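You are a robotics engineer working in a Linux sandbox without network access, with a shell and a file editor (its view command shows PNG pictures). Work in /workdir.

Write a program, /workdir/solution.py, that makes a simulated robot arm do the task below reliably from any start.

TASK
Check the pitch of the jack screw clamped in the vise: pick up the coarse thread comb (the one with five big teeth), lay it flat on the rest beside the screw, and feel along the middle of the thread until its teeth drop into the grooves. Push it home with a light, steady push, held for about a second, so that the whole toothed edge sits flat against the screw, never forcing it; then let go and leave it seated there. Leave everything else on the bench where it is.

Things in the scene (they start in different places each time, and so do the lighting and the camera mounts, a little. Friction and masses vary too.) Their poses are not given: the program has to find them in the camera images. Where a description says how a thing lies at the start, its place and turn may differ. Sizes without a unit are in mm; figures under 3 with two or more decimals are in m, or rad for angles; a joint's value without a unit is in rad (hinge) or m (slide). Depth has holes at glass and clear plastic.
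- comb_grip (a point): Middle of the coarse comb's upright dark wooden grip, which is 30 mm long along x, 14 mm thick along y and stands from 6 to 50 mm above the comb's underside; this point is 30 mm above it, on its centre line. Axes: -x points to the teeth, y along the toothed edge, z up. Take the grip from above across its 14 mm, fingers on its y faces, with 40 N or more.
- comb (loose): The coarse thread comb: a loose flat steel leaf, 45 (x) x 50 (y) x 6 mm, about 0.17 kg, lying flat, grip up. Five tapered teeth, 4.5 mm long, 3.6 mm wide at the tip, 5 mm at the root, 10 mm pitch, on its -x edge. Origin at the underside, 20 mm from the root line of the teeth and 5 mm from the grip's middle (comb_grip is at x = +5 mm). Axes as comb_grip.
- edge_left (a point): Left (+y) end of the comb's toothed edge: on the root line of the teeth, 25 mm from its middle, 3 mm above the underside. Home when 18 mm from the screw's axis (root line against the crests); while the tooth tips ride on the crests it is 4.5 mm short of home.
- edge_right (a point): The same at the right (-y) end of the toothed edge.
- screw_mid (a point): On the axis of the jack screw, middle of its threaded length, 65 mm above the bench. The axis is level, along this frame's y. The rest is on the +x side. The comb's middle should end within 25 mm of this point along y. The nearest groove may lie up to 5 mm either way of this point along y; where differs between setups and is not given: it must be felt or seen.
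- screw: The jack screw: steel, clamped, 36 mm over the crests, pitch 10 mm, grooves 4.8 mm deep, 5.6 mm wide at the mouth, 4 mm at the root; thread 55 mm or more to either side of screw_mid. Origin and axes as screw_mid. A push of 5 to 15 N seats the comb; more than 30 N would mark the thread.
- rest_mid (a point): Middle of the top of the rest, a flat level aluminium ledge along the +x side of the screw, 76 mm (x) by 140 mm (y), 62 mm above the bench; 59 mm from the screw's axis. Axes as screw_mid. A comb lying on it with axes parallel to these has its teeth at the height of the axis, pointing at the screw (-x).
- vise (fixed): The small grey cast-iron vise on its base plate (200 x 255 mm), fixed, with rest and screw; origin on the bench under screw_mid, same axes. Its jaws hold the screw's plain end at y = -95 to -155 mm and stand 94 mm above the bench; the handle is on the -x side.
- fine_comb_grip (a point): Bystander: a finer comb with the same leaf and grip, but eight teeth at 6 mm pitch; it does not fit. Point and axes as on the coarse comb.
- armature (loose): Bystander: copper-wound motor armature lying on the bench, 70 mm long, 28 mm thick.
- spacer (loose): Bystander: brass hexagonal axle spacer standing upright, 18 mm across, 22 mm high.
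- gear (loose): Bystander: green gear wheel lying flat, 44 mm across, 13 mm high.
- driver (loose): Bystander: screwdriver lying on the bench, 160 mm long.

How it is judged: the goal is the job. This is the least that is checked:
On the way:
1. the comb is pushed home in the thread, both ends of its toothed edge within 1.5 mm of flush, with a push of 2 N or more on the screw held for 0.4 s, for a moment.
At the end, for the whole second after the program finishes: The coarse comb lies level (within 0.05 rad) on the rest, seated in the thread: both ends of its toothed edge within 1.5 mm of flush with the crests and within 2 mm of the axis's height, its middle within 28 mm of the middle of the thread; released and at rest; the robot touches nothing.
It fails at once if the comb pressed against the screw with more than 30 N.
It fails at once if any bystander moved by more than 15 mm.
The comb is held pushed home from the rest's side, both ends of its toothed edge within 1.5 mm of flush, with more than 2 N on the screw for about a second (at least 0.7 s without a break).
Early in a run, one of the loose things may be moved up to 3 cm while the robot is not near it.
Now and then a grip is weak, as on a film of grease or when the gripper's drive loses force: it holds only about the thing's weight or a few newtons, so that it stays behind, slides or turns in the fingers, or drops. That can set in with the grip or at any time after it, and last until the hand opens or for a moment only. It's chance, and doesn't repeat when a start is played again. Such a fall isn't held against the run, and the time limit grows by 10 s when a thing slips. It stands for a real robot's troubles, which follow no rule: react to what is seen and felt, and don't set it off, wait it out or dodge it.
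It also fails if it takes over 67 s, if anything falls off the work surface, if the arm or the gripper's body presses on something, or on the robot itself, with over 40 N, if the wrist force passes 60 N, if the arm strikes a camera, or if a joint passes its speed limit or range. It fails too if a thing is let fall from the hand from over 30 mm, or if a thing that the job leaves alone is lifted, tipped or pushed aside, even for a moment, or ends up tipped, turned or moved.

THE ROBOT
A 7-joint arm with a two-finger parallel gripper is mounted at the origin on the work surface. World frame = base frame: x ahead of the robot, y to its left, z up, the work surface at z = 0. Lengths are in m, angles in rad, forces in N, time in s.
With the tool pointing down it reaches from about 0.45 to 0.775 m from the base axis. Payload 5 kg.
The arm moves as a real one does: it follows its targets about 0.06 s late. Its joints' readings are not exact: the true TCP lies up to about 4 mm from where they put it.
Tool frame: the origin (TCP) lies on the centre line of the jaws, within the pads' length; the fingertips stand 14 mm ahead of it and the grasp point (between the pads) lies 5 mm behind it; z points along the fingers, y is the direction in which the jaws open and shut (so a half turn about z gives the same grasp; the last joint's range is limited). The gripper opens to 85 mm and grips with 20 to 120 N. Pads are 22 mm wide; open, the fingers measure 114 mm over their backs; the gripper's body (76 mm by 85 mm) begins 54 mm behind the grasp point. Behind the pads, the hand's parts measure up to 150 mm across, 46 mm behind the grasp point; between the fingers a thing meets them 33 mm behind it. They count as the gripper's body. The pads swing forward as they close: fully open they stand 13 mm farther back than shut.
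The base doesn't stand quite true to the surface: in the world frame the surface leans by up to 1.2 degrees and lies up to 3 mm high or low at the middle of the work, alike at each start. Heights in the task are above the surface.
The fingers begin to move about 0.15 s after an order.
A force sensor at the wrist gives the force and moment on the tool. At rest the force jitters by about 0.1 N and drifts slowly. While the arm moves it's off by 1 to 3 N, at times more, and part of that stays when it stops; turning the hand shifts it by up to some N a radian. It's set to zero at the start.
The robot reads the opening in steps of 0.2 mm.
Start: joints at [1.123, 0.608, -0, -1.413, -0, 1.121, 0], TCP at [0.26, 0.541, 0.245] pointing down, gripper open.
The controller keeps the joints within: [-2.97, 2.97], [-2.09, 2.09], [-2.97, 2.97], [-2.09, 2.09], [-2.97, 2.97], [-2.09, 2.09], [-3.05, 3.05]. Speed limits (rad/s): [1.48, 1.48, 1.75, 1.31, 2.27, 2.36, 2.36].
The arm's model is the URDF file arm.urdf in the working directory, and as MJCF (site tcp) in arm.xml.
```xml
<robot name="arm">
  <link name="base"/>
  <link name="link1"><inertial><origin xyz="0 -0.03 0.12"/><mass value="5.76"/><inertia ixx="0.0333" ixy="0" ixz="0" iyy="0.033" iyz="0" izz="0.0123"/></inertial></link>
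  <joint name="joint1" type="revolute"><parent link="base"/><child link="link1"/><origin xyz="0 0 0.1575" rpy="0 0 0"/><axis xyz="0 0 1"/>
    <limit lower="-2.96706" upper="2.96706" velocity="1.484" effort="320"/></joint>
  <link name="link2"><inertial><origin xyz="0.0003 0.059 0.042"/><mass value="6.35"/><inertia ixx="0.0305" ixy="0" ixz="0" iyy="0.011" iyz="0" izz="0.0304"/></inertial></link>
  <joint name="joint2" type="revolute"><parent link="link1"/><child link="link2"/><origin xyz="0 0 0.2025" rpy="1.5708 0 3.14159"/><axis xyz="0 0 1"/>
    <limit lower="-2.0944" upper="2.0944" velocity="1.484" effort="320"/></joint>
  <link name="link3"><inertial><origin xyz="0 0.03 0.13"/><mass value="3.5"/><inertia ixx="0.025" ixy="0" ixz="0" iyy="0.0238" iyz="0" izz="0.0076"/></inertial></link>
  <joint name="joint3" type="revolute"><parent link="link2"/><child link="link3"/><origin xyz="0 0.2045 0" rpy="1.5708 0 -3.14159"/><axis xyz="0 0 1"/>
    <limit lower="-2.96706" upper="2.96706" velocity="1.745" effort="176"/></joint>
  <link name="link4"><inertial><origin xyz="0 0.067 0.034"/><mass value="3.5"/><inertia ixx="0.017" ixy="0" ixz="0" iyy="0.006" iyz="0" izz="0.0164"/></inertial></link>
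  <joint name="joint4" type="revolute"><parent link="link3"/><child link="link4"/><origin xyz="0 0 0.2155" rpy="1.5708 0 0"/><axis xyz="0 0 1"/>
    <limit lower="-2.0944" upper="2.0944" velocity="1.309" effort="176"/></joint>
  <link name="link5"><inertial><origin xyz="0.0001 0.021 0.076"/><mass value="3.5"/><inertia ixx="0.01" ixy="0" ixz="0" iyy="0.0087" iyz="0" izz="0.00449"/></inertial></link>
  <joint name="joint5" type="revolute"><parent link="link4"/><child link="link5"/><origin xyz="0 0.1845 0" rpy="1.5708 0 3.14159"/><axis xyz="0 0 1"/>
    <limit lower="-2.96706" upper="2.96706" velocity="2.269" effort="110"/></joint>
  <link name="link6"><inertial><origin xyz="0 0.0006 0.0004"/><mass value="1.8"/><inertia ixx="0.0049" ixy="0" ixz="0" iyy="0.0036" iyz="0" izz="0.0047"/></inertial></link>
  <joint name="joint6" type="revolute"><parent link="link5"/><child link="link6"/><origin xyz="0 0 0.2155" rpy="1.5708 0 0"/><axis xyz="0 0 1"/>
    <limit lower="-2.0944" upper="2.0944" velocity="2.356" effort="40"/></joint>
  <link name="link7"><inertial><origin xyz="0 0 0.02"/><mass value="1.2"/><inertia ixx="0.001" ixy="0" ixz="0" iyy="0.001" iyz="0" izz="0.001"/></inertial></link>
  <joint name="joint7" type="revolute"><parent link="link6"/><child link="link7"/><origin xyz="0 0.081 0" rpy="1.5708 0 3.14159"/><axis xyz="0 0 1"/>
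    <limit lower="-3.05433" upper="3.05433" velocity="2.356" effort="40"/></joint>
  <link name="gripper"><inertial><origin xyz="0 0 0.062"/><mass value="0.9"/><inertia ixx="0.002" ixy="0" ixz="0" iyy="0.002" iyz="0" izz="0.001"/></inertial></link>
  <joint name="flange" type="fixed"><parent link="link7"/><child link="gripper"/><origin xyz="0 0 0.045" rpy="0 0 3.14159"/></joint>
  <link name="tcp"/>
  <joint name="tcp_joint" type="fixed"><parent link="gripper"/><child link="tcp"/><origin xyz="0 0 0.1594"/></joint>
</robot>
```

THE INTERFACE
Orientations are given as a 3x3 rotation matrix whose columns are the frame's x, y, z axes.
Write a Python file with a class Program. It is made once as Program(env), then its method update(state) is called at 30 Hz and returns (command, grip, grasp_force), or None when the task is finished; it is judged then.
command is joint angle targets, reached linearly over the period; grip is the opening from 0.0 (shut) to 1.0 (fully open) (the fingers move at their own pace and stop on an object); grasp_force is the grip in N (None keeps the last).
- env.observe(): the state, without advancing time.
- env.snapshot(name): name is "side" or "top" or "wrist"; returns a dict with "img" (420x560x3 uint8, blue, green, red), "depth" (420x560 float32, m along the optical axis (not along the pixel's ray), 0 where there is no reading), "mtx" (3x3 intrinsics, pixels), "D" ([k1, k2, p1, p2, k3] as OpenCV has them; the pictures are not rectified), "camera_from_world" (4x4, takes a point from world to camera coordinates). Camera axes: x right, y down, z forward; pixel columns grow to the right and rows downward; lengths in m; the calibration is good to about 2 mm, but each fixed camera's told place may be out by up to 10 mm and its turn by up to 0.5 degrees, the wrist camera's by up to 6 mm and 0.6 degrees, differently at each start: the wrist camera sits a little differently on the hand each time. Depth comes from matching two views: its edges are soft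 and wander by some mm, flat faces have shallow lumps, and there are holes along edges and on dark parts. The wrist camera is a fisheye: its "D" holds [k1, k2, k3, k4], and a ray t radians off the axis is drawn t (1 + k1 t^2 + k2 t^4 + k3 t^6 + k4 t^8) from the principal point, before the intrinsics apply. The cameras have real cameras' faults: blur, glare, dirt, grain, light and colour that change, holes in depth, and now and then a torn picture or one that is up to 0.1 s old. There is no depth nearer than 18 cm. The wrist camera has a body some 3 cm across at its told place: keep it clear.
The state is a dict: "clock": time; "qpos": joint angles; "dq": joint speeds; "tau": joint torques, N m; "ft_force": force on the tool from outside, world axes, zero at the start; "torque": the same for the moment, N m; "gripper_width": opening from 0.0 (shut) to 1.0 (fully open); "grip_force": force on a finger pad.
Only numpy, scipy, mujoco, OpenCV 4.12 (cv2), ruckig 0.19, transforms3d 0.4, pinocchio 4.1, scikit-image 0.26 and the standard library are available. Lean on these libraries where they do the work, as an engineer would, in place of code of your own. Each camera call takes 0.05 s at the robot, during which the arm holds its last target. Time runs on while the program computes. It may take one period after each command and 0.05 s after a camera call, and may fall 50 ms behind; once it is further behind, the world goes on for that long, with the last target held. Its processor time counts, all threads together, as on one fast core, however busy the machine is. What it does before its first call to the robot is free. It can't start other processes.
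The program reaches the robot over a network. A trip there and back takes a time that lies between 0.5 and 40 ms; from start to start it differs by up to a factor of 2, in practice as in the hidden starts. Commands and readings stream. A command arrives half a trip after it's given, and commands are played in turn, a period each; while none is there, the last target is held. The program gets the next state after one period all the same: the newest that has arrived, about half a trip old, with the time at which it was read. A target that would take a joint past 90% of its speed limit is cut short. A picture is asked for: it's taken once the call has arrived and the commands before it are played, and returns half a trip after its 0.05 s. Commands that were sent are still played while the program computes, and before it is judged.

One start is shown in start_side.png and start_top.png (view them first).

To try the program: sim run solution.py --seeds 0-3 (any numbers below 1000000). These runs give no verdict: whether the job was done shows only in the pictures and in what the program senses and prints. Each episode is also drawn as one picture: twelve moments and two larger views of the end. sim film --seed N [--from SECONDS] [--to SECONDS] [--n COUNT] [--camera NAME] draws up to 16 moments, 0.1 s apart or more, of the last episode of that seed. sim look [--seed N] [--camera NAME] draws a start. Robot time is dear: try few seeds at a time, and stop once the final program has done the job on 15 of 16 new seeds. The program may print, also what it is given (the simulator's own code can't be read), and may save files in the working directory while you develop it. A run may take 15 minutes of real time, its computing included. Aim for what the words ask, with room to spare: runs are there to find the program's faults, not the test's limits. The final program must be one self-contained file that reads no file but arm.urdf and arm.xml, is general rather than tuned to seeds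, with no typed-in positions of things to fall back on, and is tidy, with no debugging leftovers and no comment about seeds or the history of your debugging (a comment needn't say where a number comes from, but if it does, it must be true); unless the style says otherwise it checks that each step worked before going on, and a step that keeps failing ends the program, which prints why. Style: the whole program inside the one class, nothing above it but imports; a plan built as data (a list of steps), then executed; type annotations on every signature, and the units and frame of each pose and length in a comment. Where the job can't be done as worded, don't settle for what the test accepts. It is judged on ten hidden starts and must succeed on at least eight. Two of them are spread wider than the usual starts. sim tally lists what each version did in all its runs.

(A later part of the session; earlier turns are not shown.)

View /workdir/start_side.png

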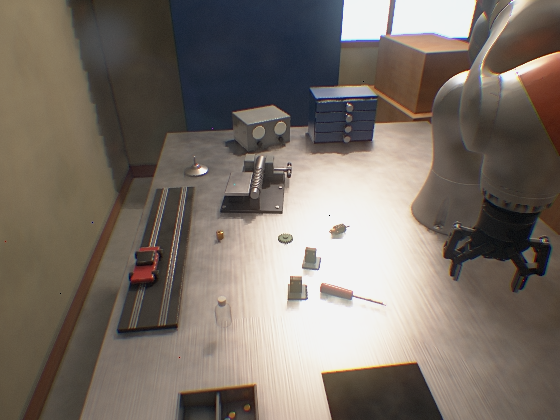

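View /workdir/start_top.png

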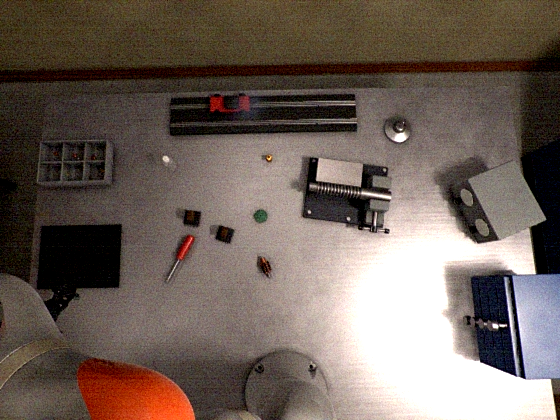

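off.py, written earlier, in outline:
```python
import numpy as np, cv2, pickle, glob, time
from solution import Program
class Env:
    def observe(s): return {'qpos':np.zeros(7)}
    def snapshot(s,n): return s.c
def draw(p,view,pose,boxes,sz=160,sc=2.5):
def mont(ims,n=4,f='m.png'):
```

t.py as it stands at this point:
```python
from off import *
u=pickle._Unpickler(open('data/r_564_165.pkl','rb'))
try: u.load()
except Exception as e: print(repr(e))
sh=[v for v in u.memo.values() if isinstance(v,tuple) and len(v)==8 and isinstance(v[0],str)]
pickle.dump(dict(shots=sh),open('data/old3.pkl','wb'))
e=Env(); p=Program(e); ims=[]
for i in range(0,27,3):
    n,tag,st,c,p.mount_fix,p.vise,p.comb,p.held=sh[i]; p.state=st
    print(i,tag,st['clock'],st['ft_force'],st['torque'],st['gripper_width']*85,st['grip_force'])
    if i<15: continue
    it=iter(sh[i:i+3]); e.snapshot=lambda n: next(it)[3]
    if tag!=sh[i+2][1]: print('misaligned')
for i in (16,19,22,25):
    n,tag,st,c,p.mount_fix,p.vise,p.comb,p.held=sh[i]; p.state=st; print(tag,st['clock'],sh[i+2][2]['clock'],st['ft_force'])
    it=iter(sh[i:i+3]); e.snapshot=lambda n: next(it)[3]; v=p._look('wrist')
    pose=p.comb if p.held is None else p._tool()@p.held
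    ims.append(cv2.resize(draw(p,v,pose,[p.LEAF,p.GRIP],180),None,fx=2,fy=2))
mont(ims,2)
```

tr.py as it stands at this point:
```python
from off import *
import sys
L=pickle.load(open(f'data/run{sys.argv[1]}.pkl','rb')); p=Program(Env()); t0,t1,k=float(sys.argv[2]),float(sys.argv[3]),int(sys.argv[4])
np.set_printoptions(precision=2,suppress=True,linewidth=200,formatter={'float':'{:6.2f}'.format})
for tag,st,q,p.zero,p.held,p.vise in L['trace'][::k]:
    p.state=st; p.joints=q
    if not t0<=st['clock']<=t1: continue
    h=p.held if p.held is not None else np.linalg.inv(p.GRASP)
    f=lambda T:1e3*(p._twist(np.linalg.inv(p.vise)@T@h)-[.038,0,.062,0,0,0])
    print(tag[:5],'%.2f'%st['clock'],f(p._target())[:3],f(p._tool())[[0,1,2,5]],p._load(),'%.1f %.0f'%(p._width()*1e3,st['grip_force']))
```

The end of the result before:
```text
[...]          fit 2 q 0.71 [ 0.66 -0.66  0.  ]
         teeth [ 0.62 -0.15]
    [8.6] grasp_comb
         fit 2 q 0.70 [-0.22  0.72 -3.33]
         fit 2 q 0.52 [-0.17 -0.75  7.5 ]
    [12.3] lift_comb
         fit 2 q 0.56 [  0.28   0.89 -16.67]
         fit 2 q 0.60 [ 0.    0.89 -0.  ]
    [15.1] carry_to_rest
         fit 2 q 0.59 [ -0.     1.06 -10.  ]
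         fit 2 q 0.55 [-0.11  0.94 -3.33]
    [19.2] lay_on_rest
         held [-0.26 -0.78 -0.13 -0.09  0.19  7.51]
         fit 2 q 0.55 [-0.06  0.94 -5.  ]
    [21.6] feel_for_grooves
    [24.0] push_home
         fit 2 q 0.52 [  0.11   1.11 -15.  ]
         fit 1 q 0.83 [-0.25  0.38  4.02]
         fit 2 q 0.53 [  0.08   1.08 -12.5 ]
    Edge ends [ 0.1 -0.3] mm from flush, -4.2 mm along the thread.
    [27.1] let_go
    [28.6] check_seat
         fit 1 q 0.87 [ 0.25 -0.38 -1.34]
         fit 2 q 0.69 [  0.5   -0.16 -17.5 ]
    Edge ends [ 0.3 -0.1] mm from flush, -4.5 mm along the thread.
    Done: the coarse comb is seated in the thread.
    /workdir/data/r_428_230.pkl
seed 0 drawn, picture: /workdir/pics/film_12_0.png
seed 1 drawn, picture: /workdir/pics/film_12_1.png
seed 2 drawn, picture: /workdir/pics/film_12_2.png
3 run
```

```bash
cd /workdir; cat >> off.py <<'E'
def load(seed):
    L=pickle.load(open(f'data/run{seed}.pkl','rb'))
    for x in L['shots']:
        c=x[3]; c['img']=cv2.imdecode(c['img'],1); c['depth']=cv2.imdecode(c['depth'],-1).astype(np.float32)/2e4
    return L
def getview(p,L,n):
    n-=L['skip']
    if n<3: return None
    sh=L['shots'][n-3:n]; _,tag,p.state,c,p.mount_fix,p.vise,p.comb,p.held=sh[-1]
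    it=iter(sh); p.env.snapshot=lambda n: next(it)[3]; return p._look('wrist')
E
cat > t.py <<'E'
from off import *
p=Program(Env()); ims=[]
for seed,idx in ((0,[4,5,6,7]),(1,[4,6,7,8]),(1,[9,10,11,14]),(2,[5,7,9,11])):
    L=load(seed)
    for i in idx:
        n,tag,pose,r,boxes,reach=L['fits'][i]; v=getview(p,L,n); ims.append(cv2.resize(draw(p,v,r[0],boxes,140),(500,500)))
mont(ims,4)
E
python3 t.py; python3 tr.py 1 25.5 27.5 2
```

View /workdir/m.png

```text
grasp 25.54 [  7.90  -5.95   3.97] [  7.91  -5.93  10.04  -2.86] [ -0.04  -0.30   0.30   0.01   0.01  -0.01] 34.1 0
grasp 25.61 [  7.89  -5.95   1.71] [  7.86  -5.92   6.01  -3.35] [  0.20   0.17   0.95   0.01   0.02   0.01] 34.1 0
grasp 25.68 [  7.88  -5.95   0.50] [  7.83  -5.91   3.04  -3.72] [  0.14  -0.20   0.58   0.01  -0.01   0.03] 34.1 0
grasp 25.74 [  7.88  -5.95   0.11] [  7.82  -5.91   1.14  -3.96] [  0.02  -0.23   0.74   0.01   0.01  -0.01] 34.1 0
grasp 25.81 [  7.88  -5.95   0.07] [  7.82  -5.91   0.25  -4.07] [ -0.02   0.24   1.06   0.00   0.01  -0.01] 34.1 0
grasp 25.88 [  7.88  -5.95   0.07] [  7.84  -5.93   0.03  -4.11] [  0.29   0.24   1.37   0.02  -0.01  -0.01] 34.1 0
grasp 25.94 [  7.88  -5.95   0.07] [  7.87  -5.94   0.04  -4.10] [  0.17   0.09   1.62   0.02   0.01   0.01] 34.1 0
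grasp 26.01 [  7.88  -5.95   0.07] [  7.88  -5.95   0.06  -4.11] [  0.16   0.25   1.27   0.01  -0.01  -0.03] 34.1 0
grasp 26.07 [  7.88  -5.95   0.07] [  7.88  -5.94   0.07  -4.10] [  0.21  -0.00   1.47  -0.01   0.00   0.00] 34.1 0
grasp 26.14 [  7.88  -5.95   0.07] [  7.88  -5.95   0.07  -4.11] [  0.22  -0.09   1.26   0.02  -0.00  -0.02] 34.1 0
grasp 26.21 [  7.88  -5.95   0.07] [  7.88  -5.95   0.07  -4.11] [  0.38   0.07   1.39   0.01  -0.01  -0.01] 34.1 0
grasp 26.27 [  7.88  -5.95   0.07] [  7.88  -5.95   0.07  -4.11] [  0.31   0.07   1.43  -0.00   0.00  -0.00] 27.0 0
grasp 26.34 [  7.88  -5.95   0.07] [  7.88  -5.95   0.07  -4.11] [  0.25   0.18   1.50   0.01   0.01  -0.01] 17.0 0
grasp 26.41 [  7.88  -5.95   0.07] [  7.99  -6.03   0.25  -4.12] [  0.15  -0.10   3.08   0.04   0.02  -0.00] 13.0 78
grasp 26.48 [  7.88  -5.95   0.07] [  7.99  -6.03   0.24  -4.13] [  0.18  -0.13   5.24   0.05   0.03   0.02] 13.0 78
grasp 26.54 [  7.88  -5.95   0.07] [  7.99  -6.03   0.24  -4.14] [  0.14  -0.19   5.07   0.06   0.01   0.00] 13.0 78
grasp 26.61 [  7.88  -5.95   0.07] [  7.99  -6.03   0.24  -4.13] [ -0.08  -0.34   4.98   0.06   0.04   0.01] 13.0 78
lift_ 26.90 [  6.53  -6.01  -0.07] [  6.60  -6.05   0.01  18.39] [  0.49  -0.14   3.03  -0.00  -0.04  -0.01] 13.8 17
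lift_ 26.97 [  6.53  -6.01  -0.07] [  6.60  -6.05   0.01  18.40] [  0.19  -0.23   2.83   0.00  -0.04   0.00] 13.8 17
lift_ 27.03 [  6.53  -6.01  -0.07] [  6.60  -6.05   0.01  18.40] [  0.33  -0.21   2.90   0.02  -0.04  -0.01] 13.8 17
lift_ 27.10 [  6.53  -6.01  -0.07] [  6.59  -6.05   0.01  18.39] [  0.31  -0.36   2.77   0.02  -0.03  -0.00] 13.8 17
lift_ 27.17 [  6.53  -6.01  -0.07] [  6.60  -6.05   0.01  18.40] [  0.40  -0.27   3.02   0.01  -0.05   0.01] 13.8 17
lift_ 27.23 [  6.53  -6.01  -0.07] [  6.60  -6.05   0.01  18.40] [  0.47  -0.51   2.96   0.01  -0.04   0.00] 13.8 17
lift_ 27.30 [  7.95  -5.99   0.15] [  7.95  -5.99   0.15  -4.12] [ -0.01   0.10  -0.08   0.00   0.01  -0.00] 13.8 17
lift_ 27.37 [  7.95  -5.99   0.15] [  7.95  -6.00   0.16  -4.12] [ -0.19   0.14  -0.64   0.02   0.03   0.02] 13.8 17
lift_ 27.43 [  7.95  -5.99   0.15] [  7.96  -6.00   0.17  -4.13] [ -0.24   0.14  -1.52   0.00   0.02  -0.00] 13.8 17
lift_ 27.50 [  7.95  -5.99   0.15] [  7.96  -5.99   0.16  -4.12] [ -0.50   0.44  -1.51  -0.00   0.04   0.02] 16.1 0
```

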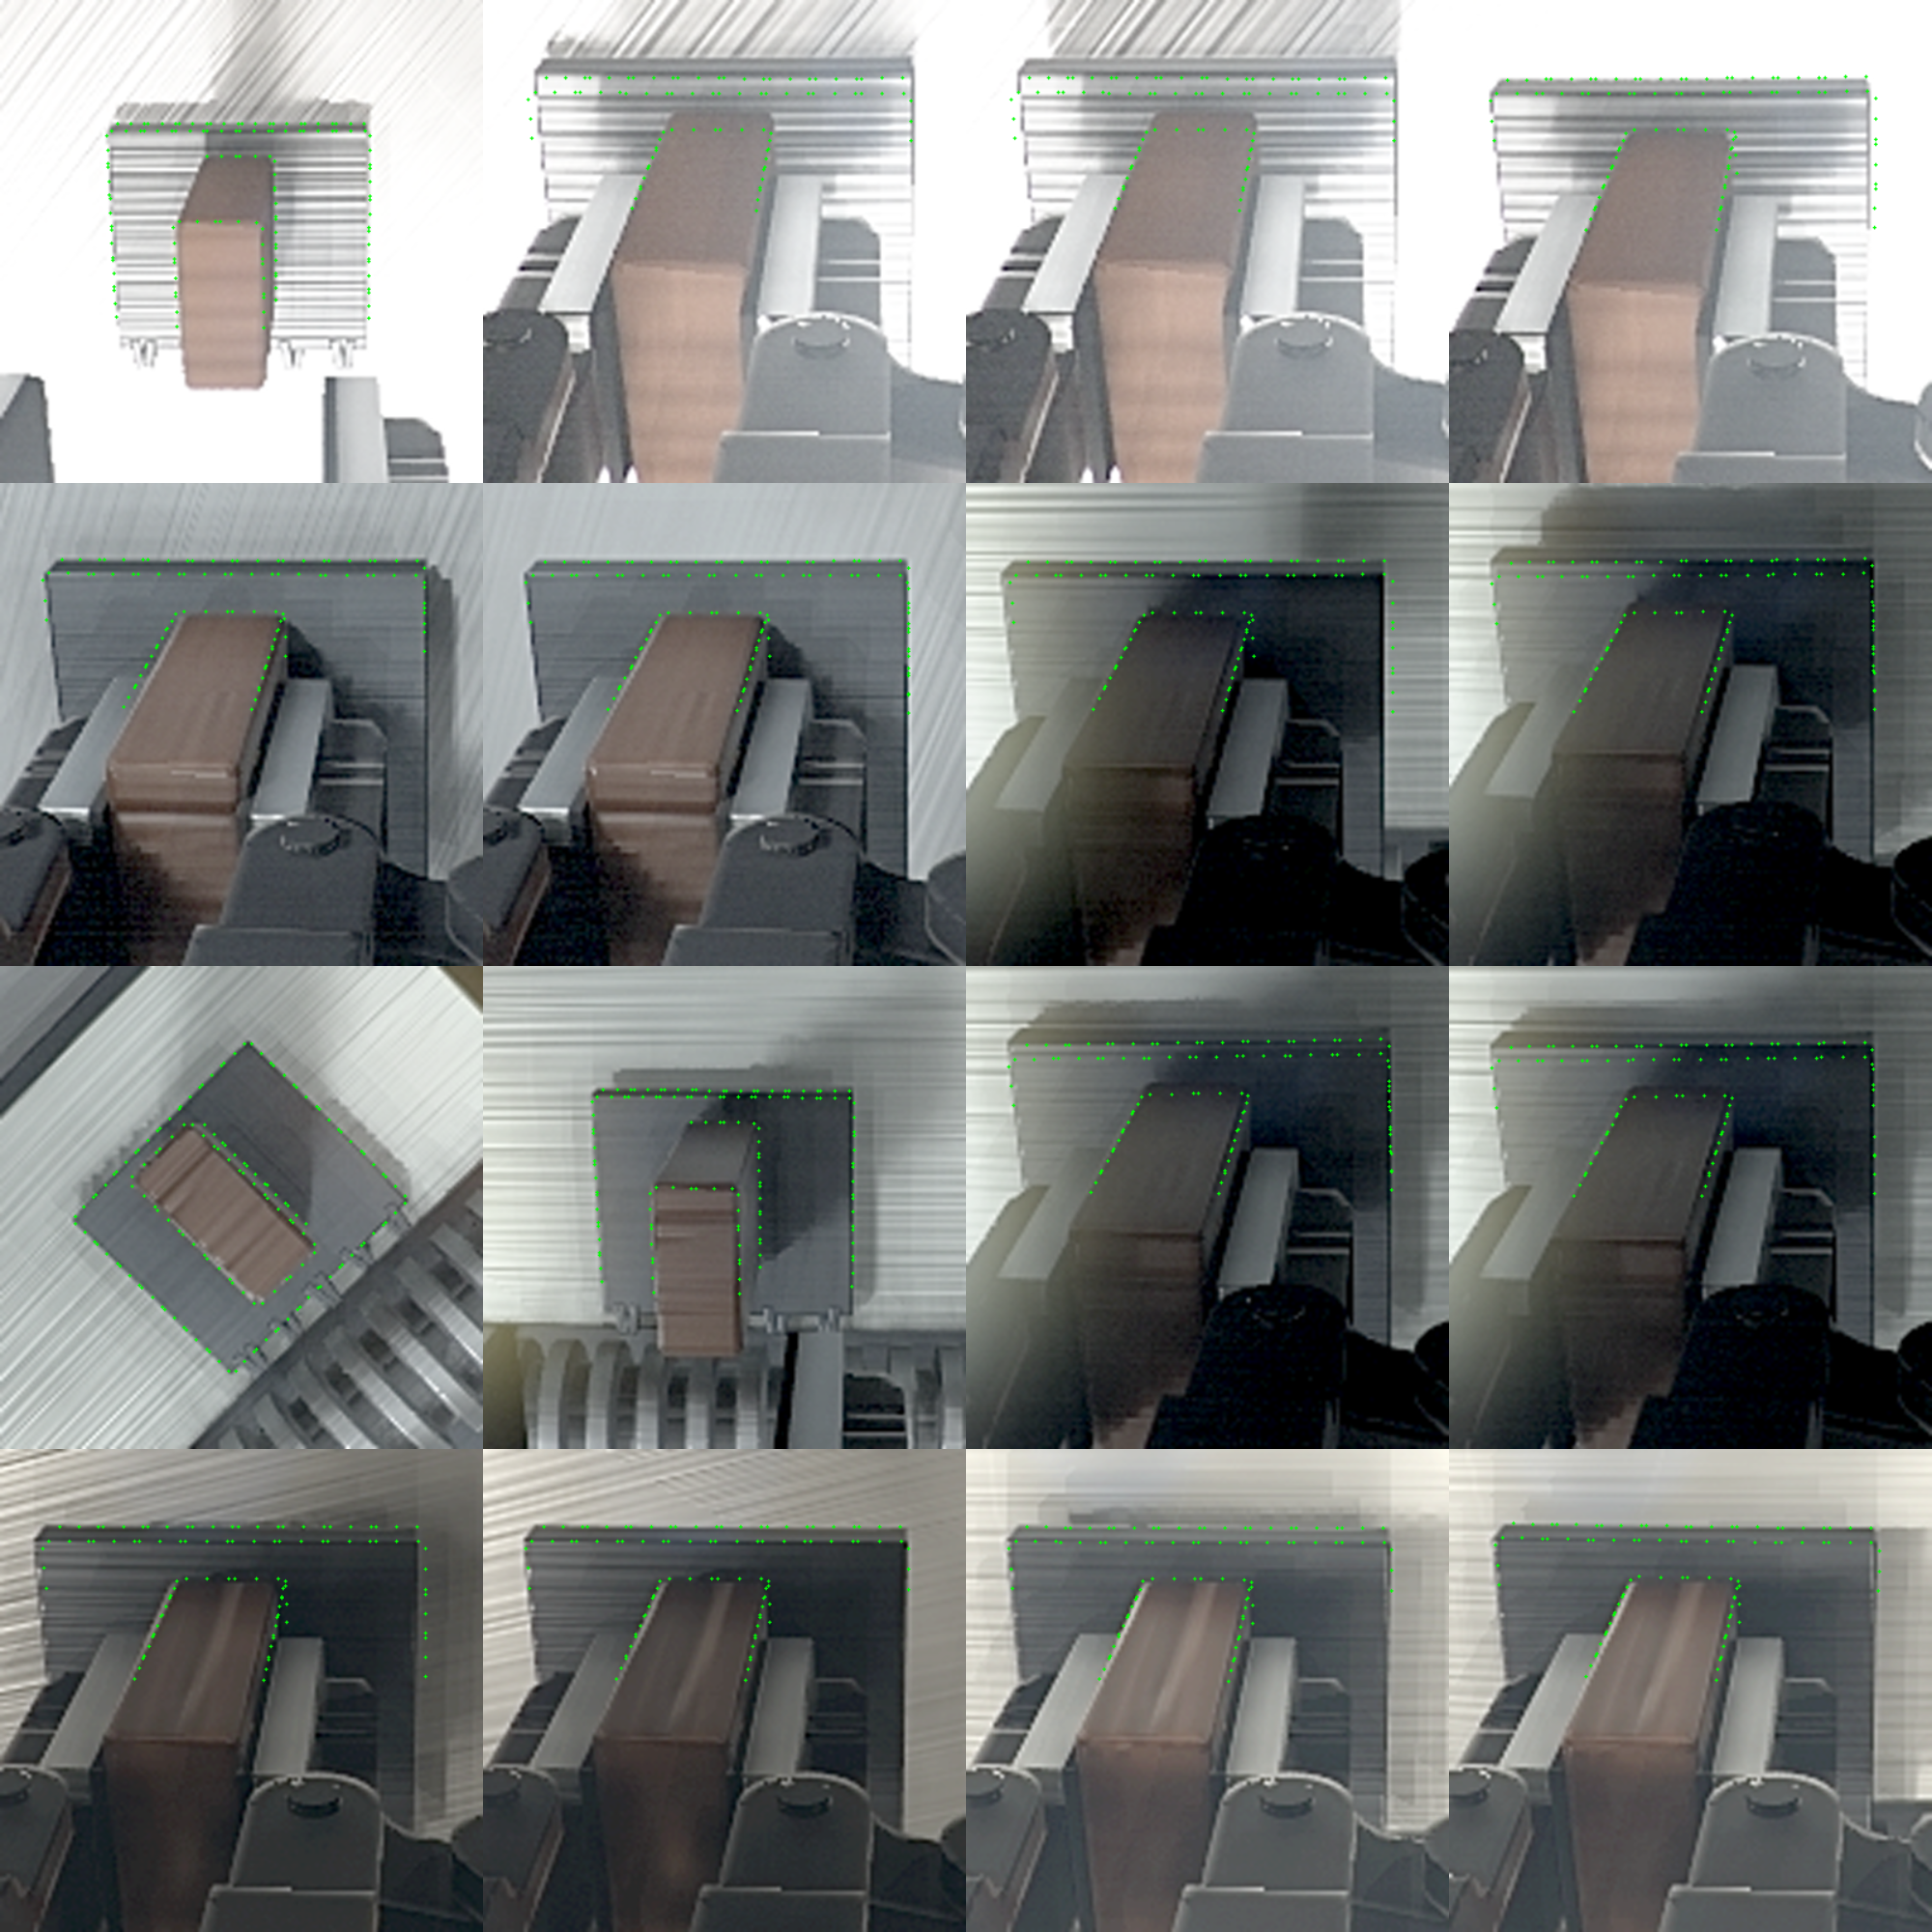

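```bash
cd /workdir; python3 tr.py 1 33.5 34.6 2 | cut -c1-12,60-; cat > t.py <<'E'
from off import *
from scipy import ndimage
import sys
p=Program(Env()); ims=[]
def texture(v):
    g=v['image'].mean(2); d=cv2.GaussianBlur(g,(0,0),.7); d=cv2.Sobel(d,-1,0,1)/8; d=cv2.blur(d,(3,1))
    return d/(np.sqrt(cv2.GaussianBlur(d*d,(0,0),4))+.005)
def mask(v):
    pose=p._tool()@np.linalg.inv(p.GRASP); m=np.zeros((420,560),np.uint8)
    for lo,hi in (([.017,-.023,.006],[.025,.023,.006]),([.025,-.023,.003],[.025,.023,.006]),([.02,-.005,.006],[.02,.005,.05]),([.008,-.005,.05],[.02,.005,.05])):
        import itertools
        c=np.array(list(itertools.product(*zip(lo,hi)))); cv2.fillConvexPoly(m,cv2.convexHull(np.rint(p._project(v,pose,c)).astype(np.int32)),1)
    return m>0
for seed in (0,1,2,3):
    L=load(seed); ref=None
    for f in L['fits']:
        n,tag=f[:2]; v=getview(p,L,n)
        if p._width()>.02: ref=None; continue
        t=texture(v)
        if ref is None: ref=t; m=mask(v); continue
        sc=np.array([np.corrcoef(ref[m],np.roll(t,k,0)[m])[0,1] for k in range(-25,26)]); k=np.arange(-25,26)
        print(seed,tag,k[sc.argmax()],'%.2f %.2f'%(sc[abs(k)<=1].max(),sc[abs(k)>2].max()))
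        if tag=='carry_to_rest':
            im=np.clip(128+50*t,0,255).astype(np.uint8); im=np.dstack([im,im,np.where(m,im,0)]); ims.append(cv2.resize(im[200:340,180:320],(400,400)))
mont(ims,3)
for il in (0,.0002,.0004,.0006):
  for ig in (0,.0003,.0006):
    Q=[]
    for seed in (0,1,2,3):
        L=load(seed)
        for f in L['fits']:
            if len(f[4])<2: continue
            v=getview(p,L,f[0])
            if p._width()<.02: continue
            I=np.array([[1,1,0],[-1,-1,0]]); Q.append(p._fit_edges(v,f[2],[p.LEAF+il*I,p.GRIP+ig*I],.004)[1])
    print(il,ig,np.mean(Q))
E
python3 t.py
```

View /workdir/m.png

```text
grasp 33.54 2.23] [ -0.35   0.56  -1.34  -0.01   0.03   0.01] 34.1 0
grasp 33.61 2.23] [ -0.54   0.30  -1.44  -0.01   0.04   0.01] 27.0 0
grasp 33.67 2.23] [ -0.34   0.35  -1.53  -0.01   0.04   0.00] 17.0 0
grasp 33.74 2.21] [ -0.40   0.33   0.72   0.07   0.09  -0.02] 13.0 78
grasp 33.81 2.20] [ -0.31  -0.20   2.63   0.05   0.06   0.02] 13.0 78
grasp 33.88 2.21] [ -0.39  -0.14   2.47   0.01   0.05  -0.01] 13.0 78
grasp 33.94 2.21] [ -0.22   0.31  -1.50  -0.01  -0.05   0.00] 13.6 33
lift_ 34.23 0.98] [ -0.13   0.06  -1.03  -0.00  -0.02  -0.00] 13.9 6
lift_ 34.29 0.99] [ -0.07   0.04  -0.87  -0.00   0.02   0.02] 13.9 6
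lift_ 34.36 0.98] [ -0.24   0.10  -0.99  -0.01  -0.01  -0.00] 13.9 6
lift_ 34.42 0.98] [ -0.11  -0.05  -1.11   0.00  -0.01  -0.00] 13.9 6
lift_ 34.49 0.98] [ -0.30   0.08  -1.07  -0.01   0.01   0.00] 13.9 6
lift_ 34.56 0.98] [ -0.24  -0.10  -0.89  -0.00   0.01  -0.00] 13.9 6
0 lift_comb 0 0.93 0.21
0 lift_comb 0 0.92 0.26
0 lift_comb 0 0.94 0.17
1 lift_comb 0 0.95 0.11
1 lift_comb 0 0.91 0.20
1 carry_to_rest -5 0.12 0.26
1 carry_to_rest -4 0.13 0.25
2 lift_comb 0 0.93 0.28
2 lift_comb 0 0.94 0.28
2 carry_to_rest 0 0.77 0.28
2 carry_to_rest 0 0.77 0.35
2 lay_on_rest 0 0.81 0.31
2 push_home 0 0.77 0.34
2 push_home 0 0.77 0.34
2 push_home 0 0.77 0.34
3 lift_comb 0 0.99 0.23
3 lift_comb 0 0.96 0.20
3 carry_to_rest 0 0.62 0.19
3 carry_to_rest 0 0.67 0.20
3 lay_on_rest 0 0.68 0.20
3 push_home 0 0.78 0.16
3 push_home 0 0.78 0.16
3 push_home 0 0.78 0.16
0 0 0.7142489062115982
0 0.0003 0.6973521744320546
0 0.0006 0.6801642684725632
0.0002 0 0.6975532939773186
0.0002 0.0003 0.6767769957156342
0.0002 0.0006 0.6608955495494789
0.0004 0 0.6596420126392326
0.0004 0.0003 0.6463985994163755
0.0004 0.0006 0.6265623440414355
0.0006 0 0.5964672065569689
0.0006 0.0003 0.5906169058583101
0.0006 0.0006 0.5709999862260962
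```

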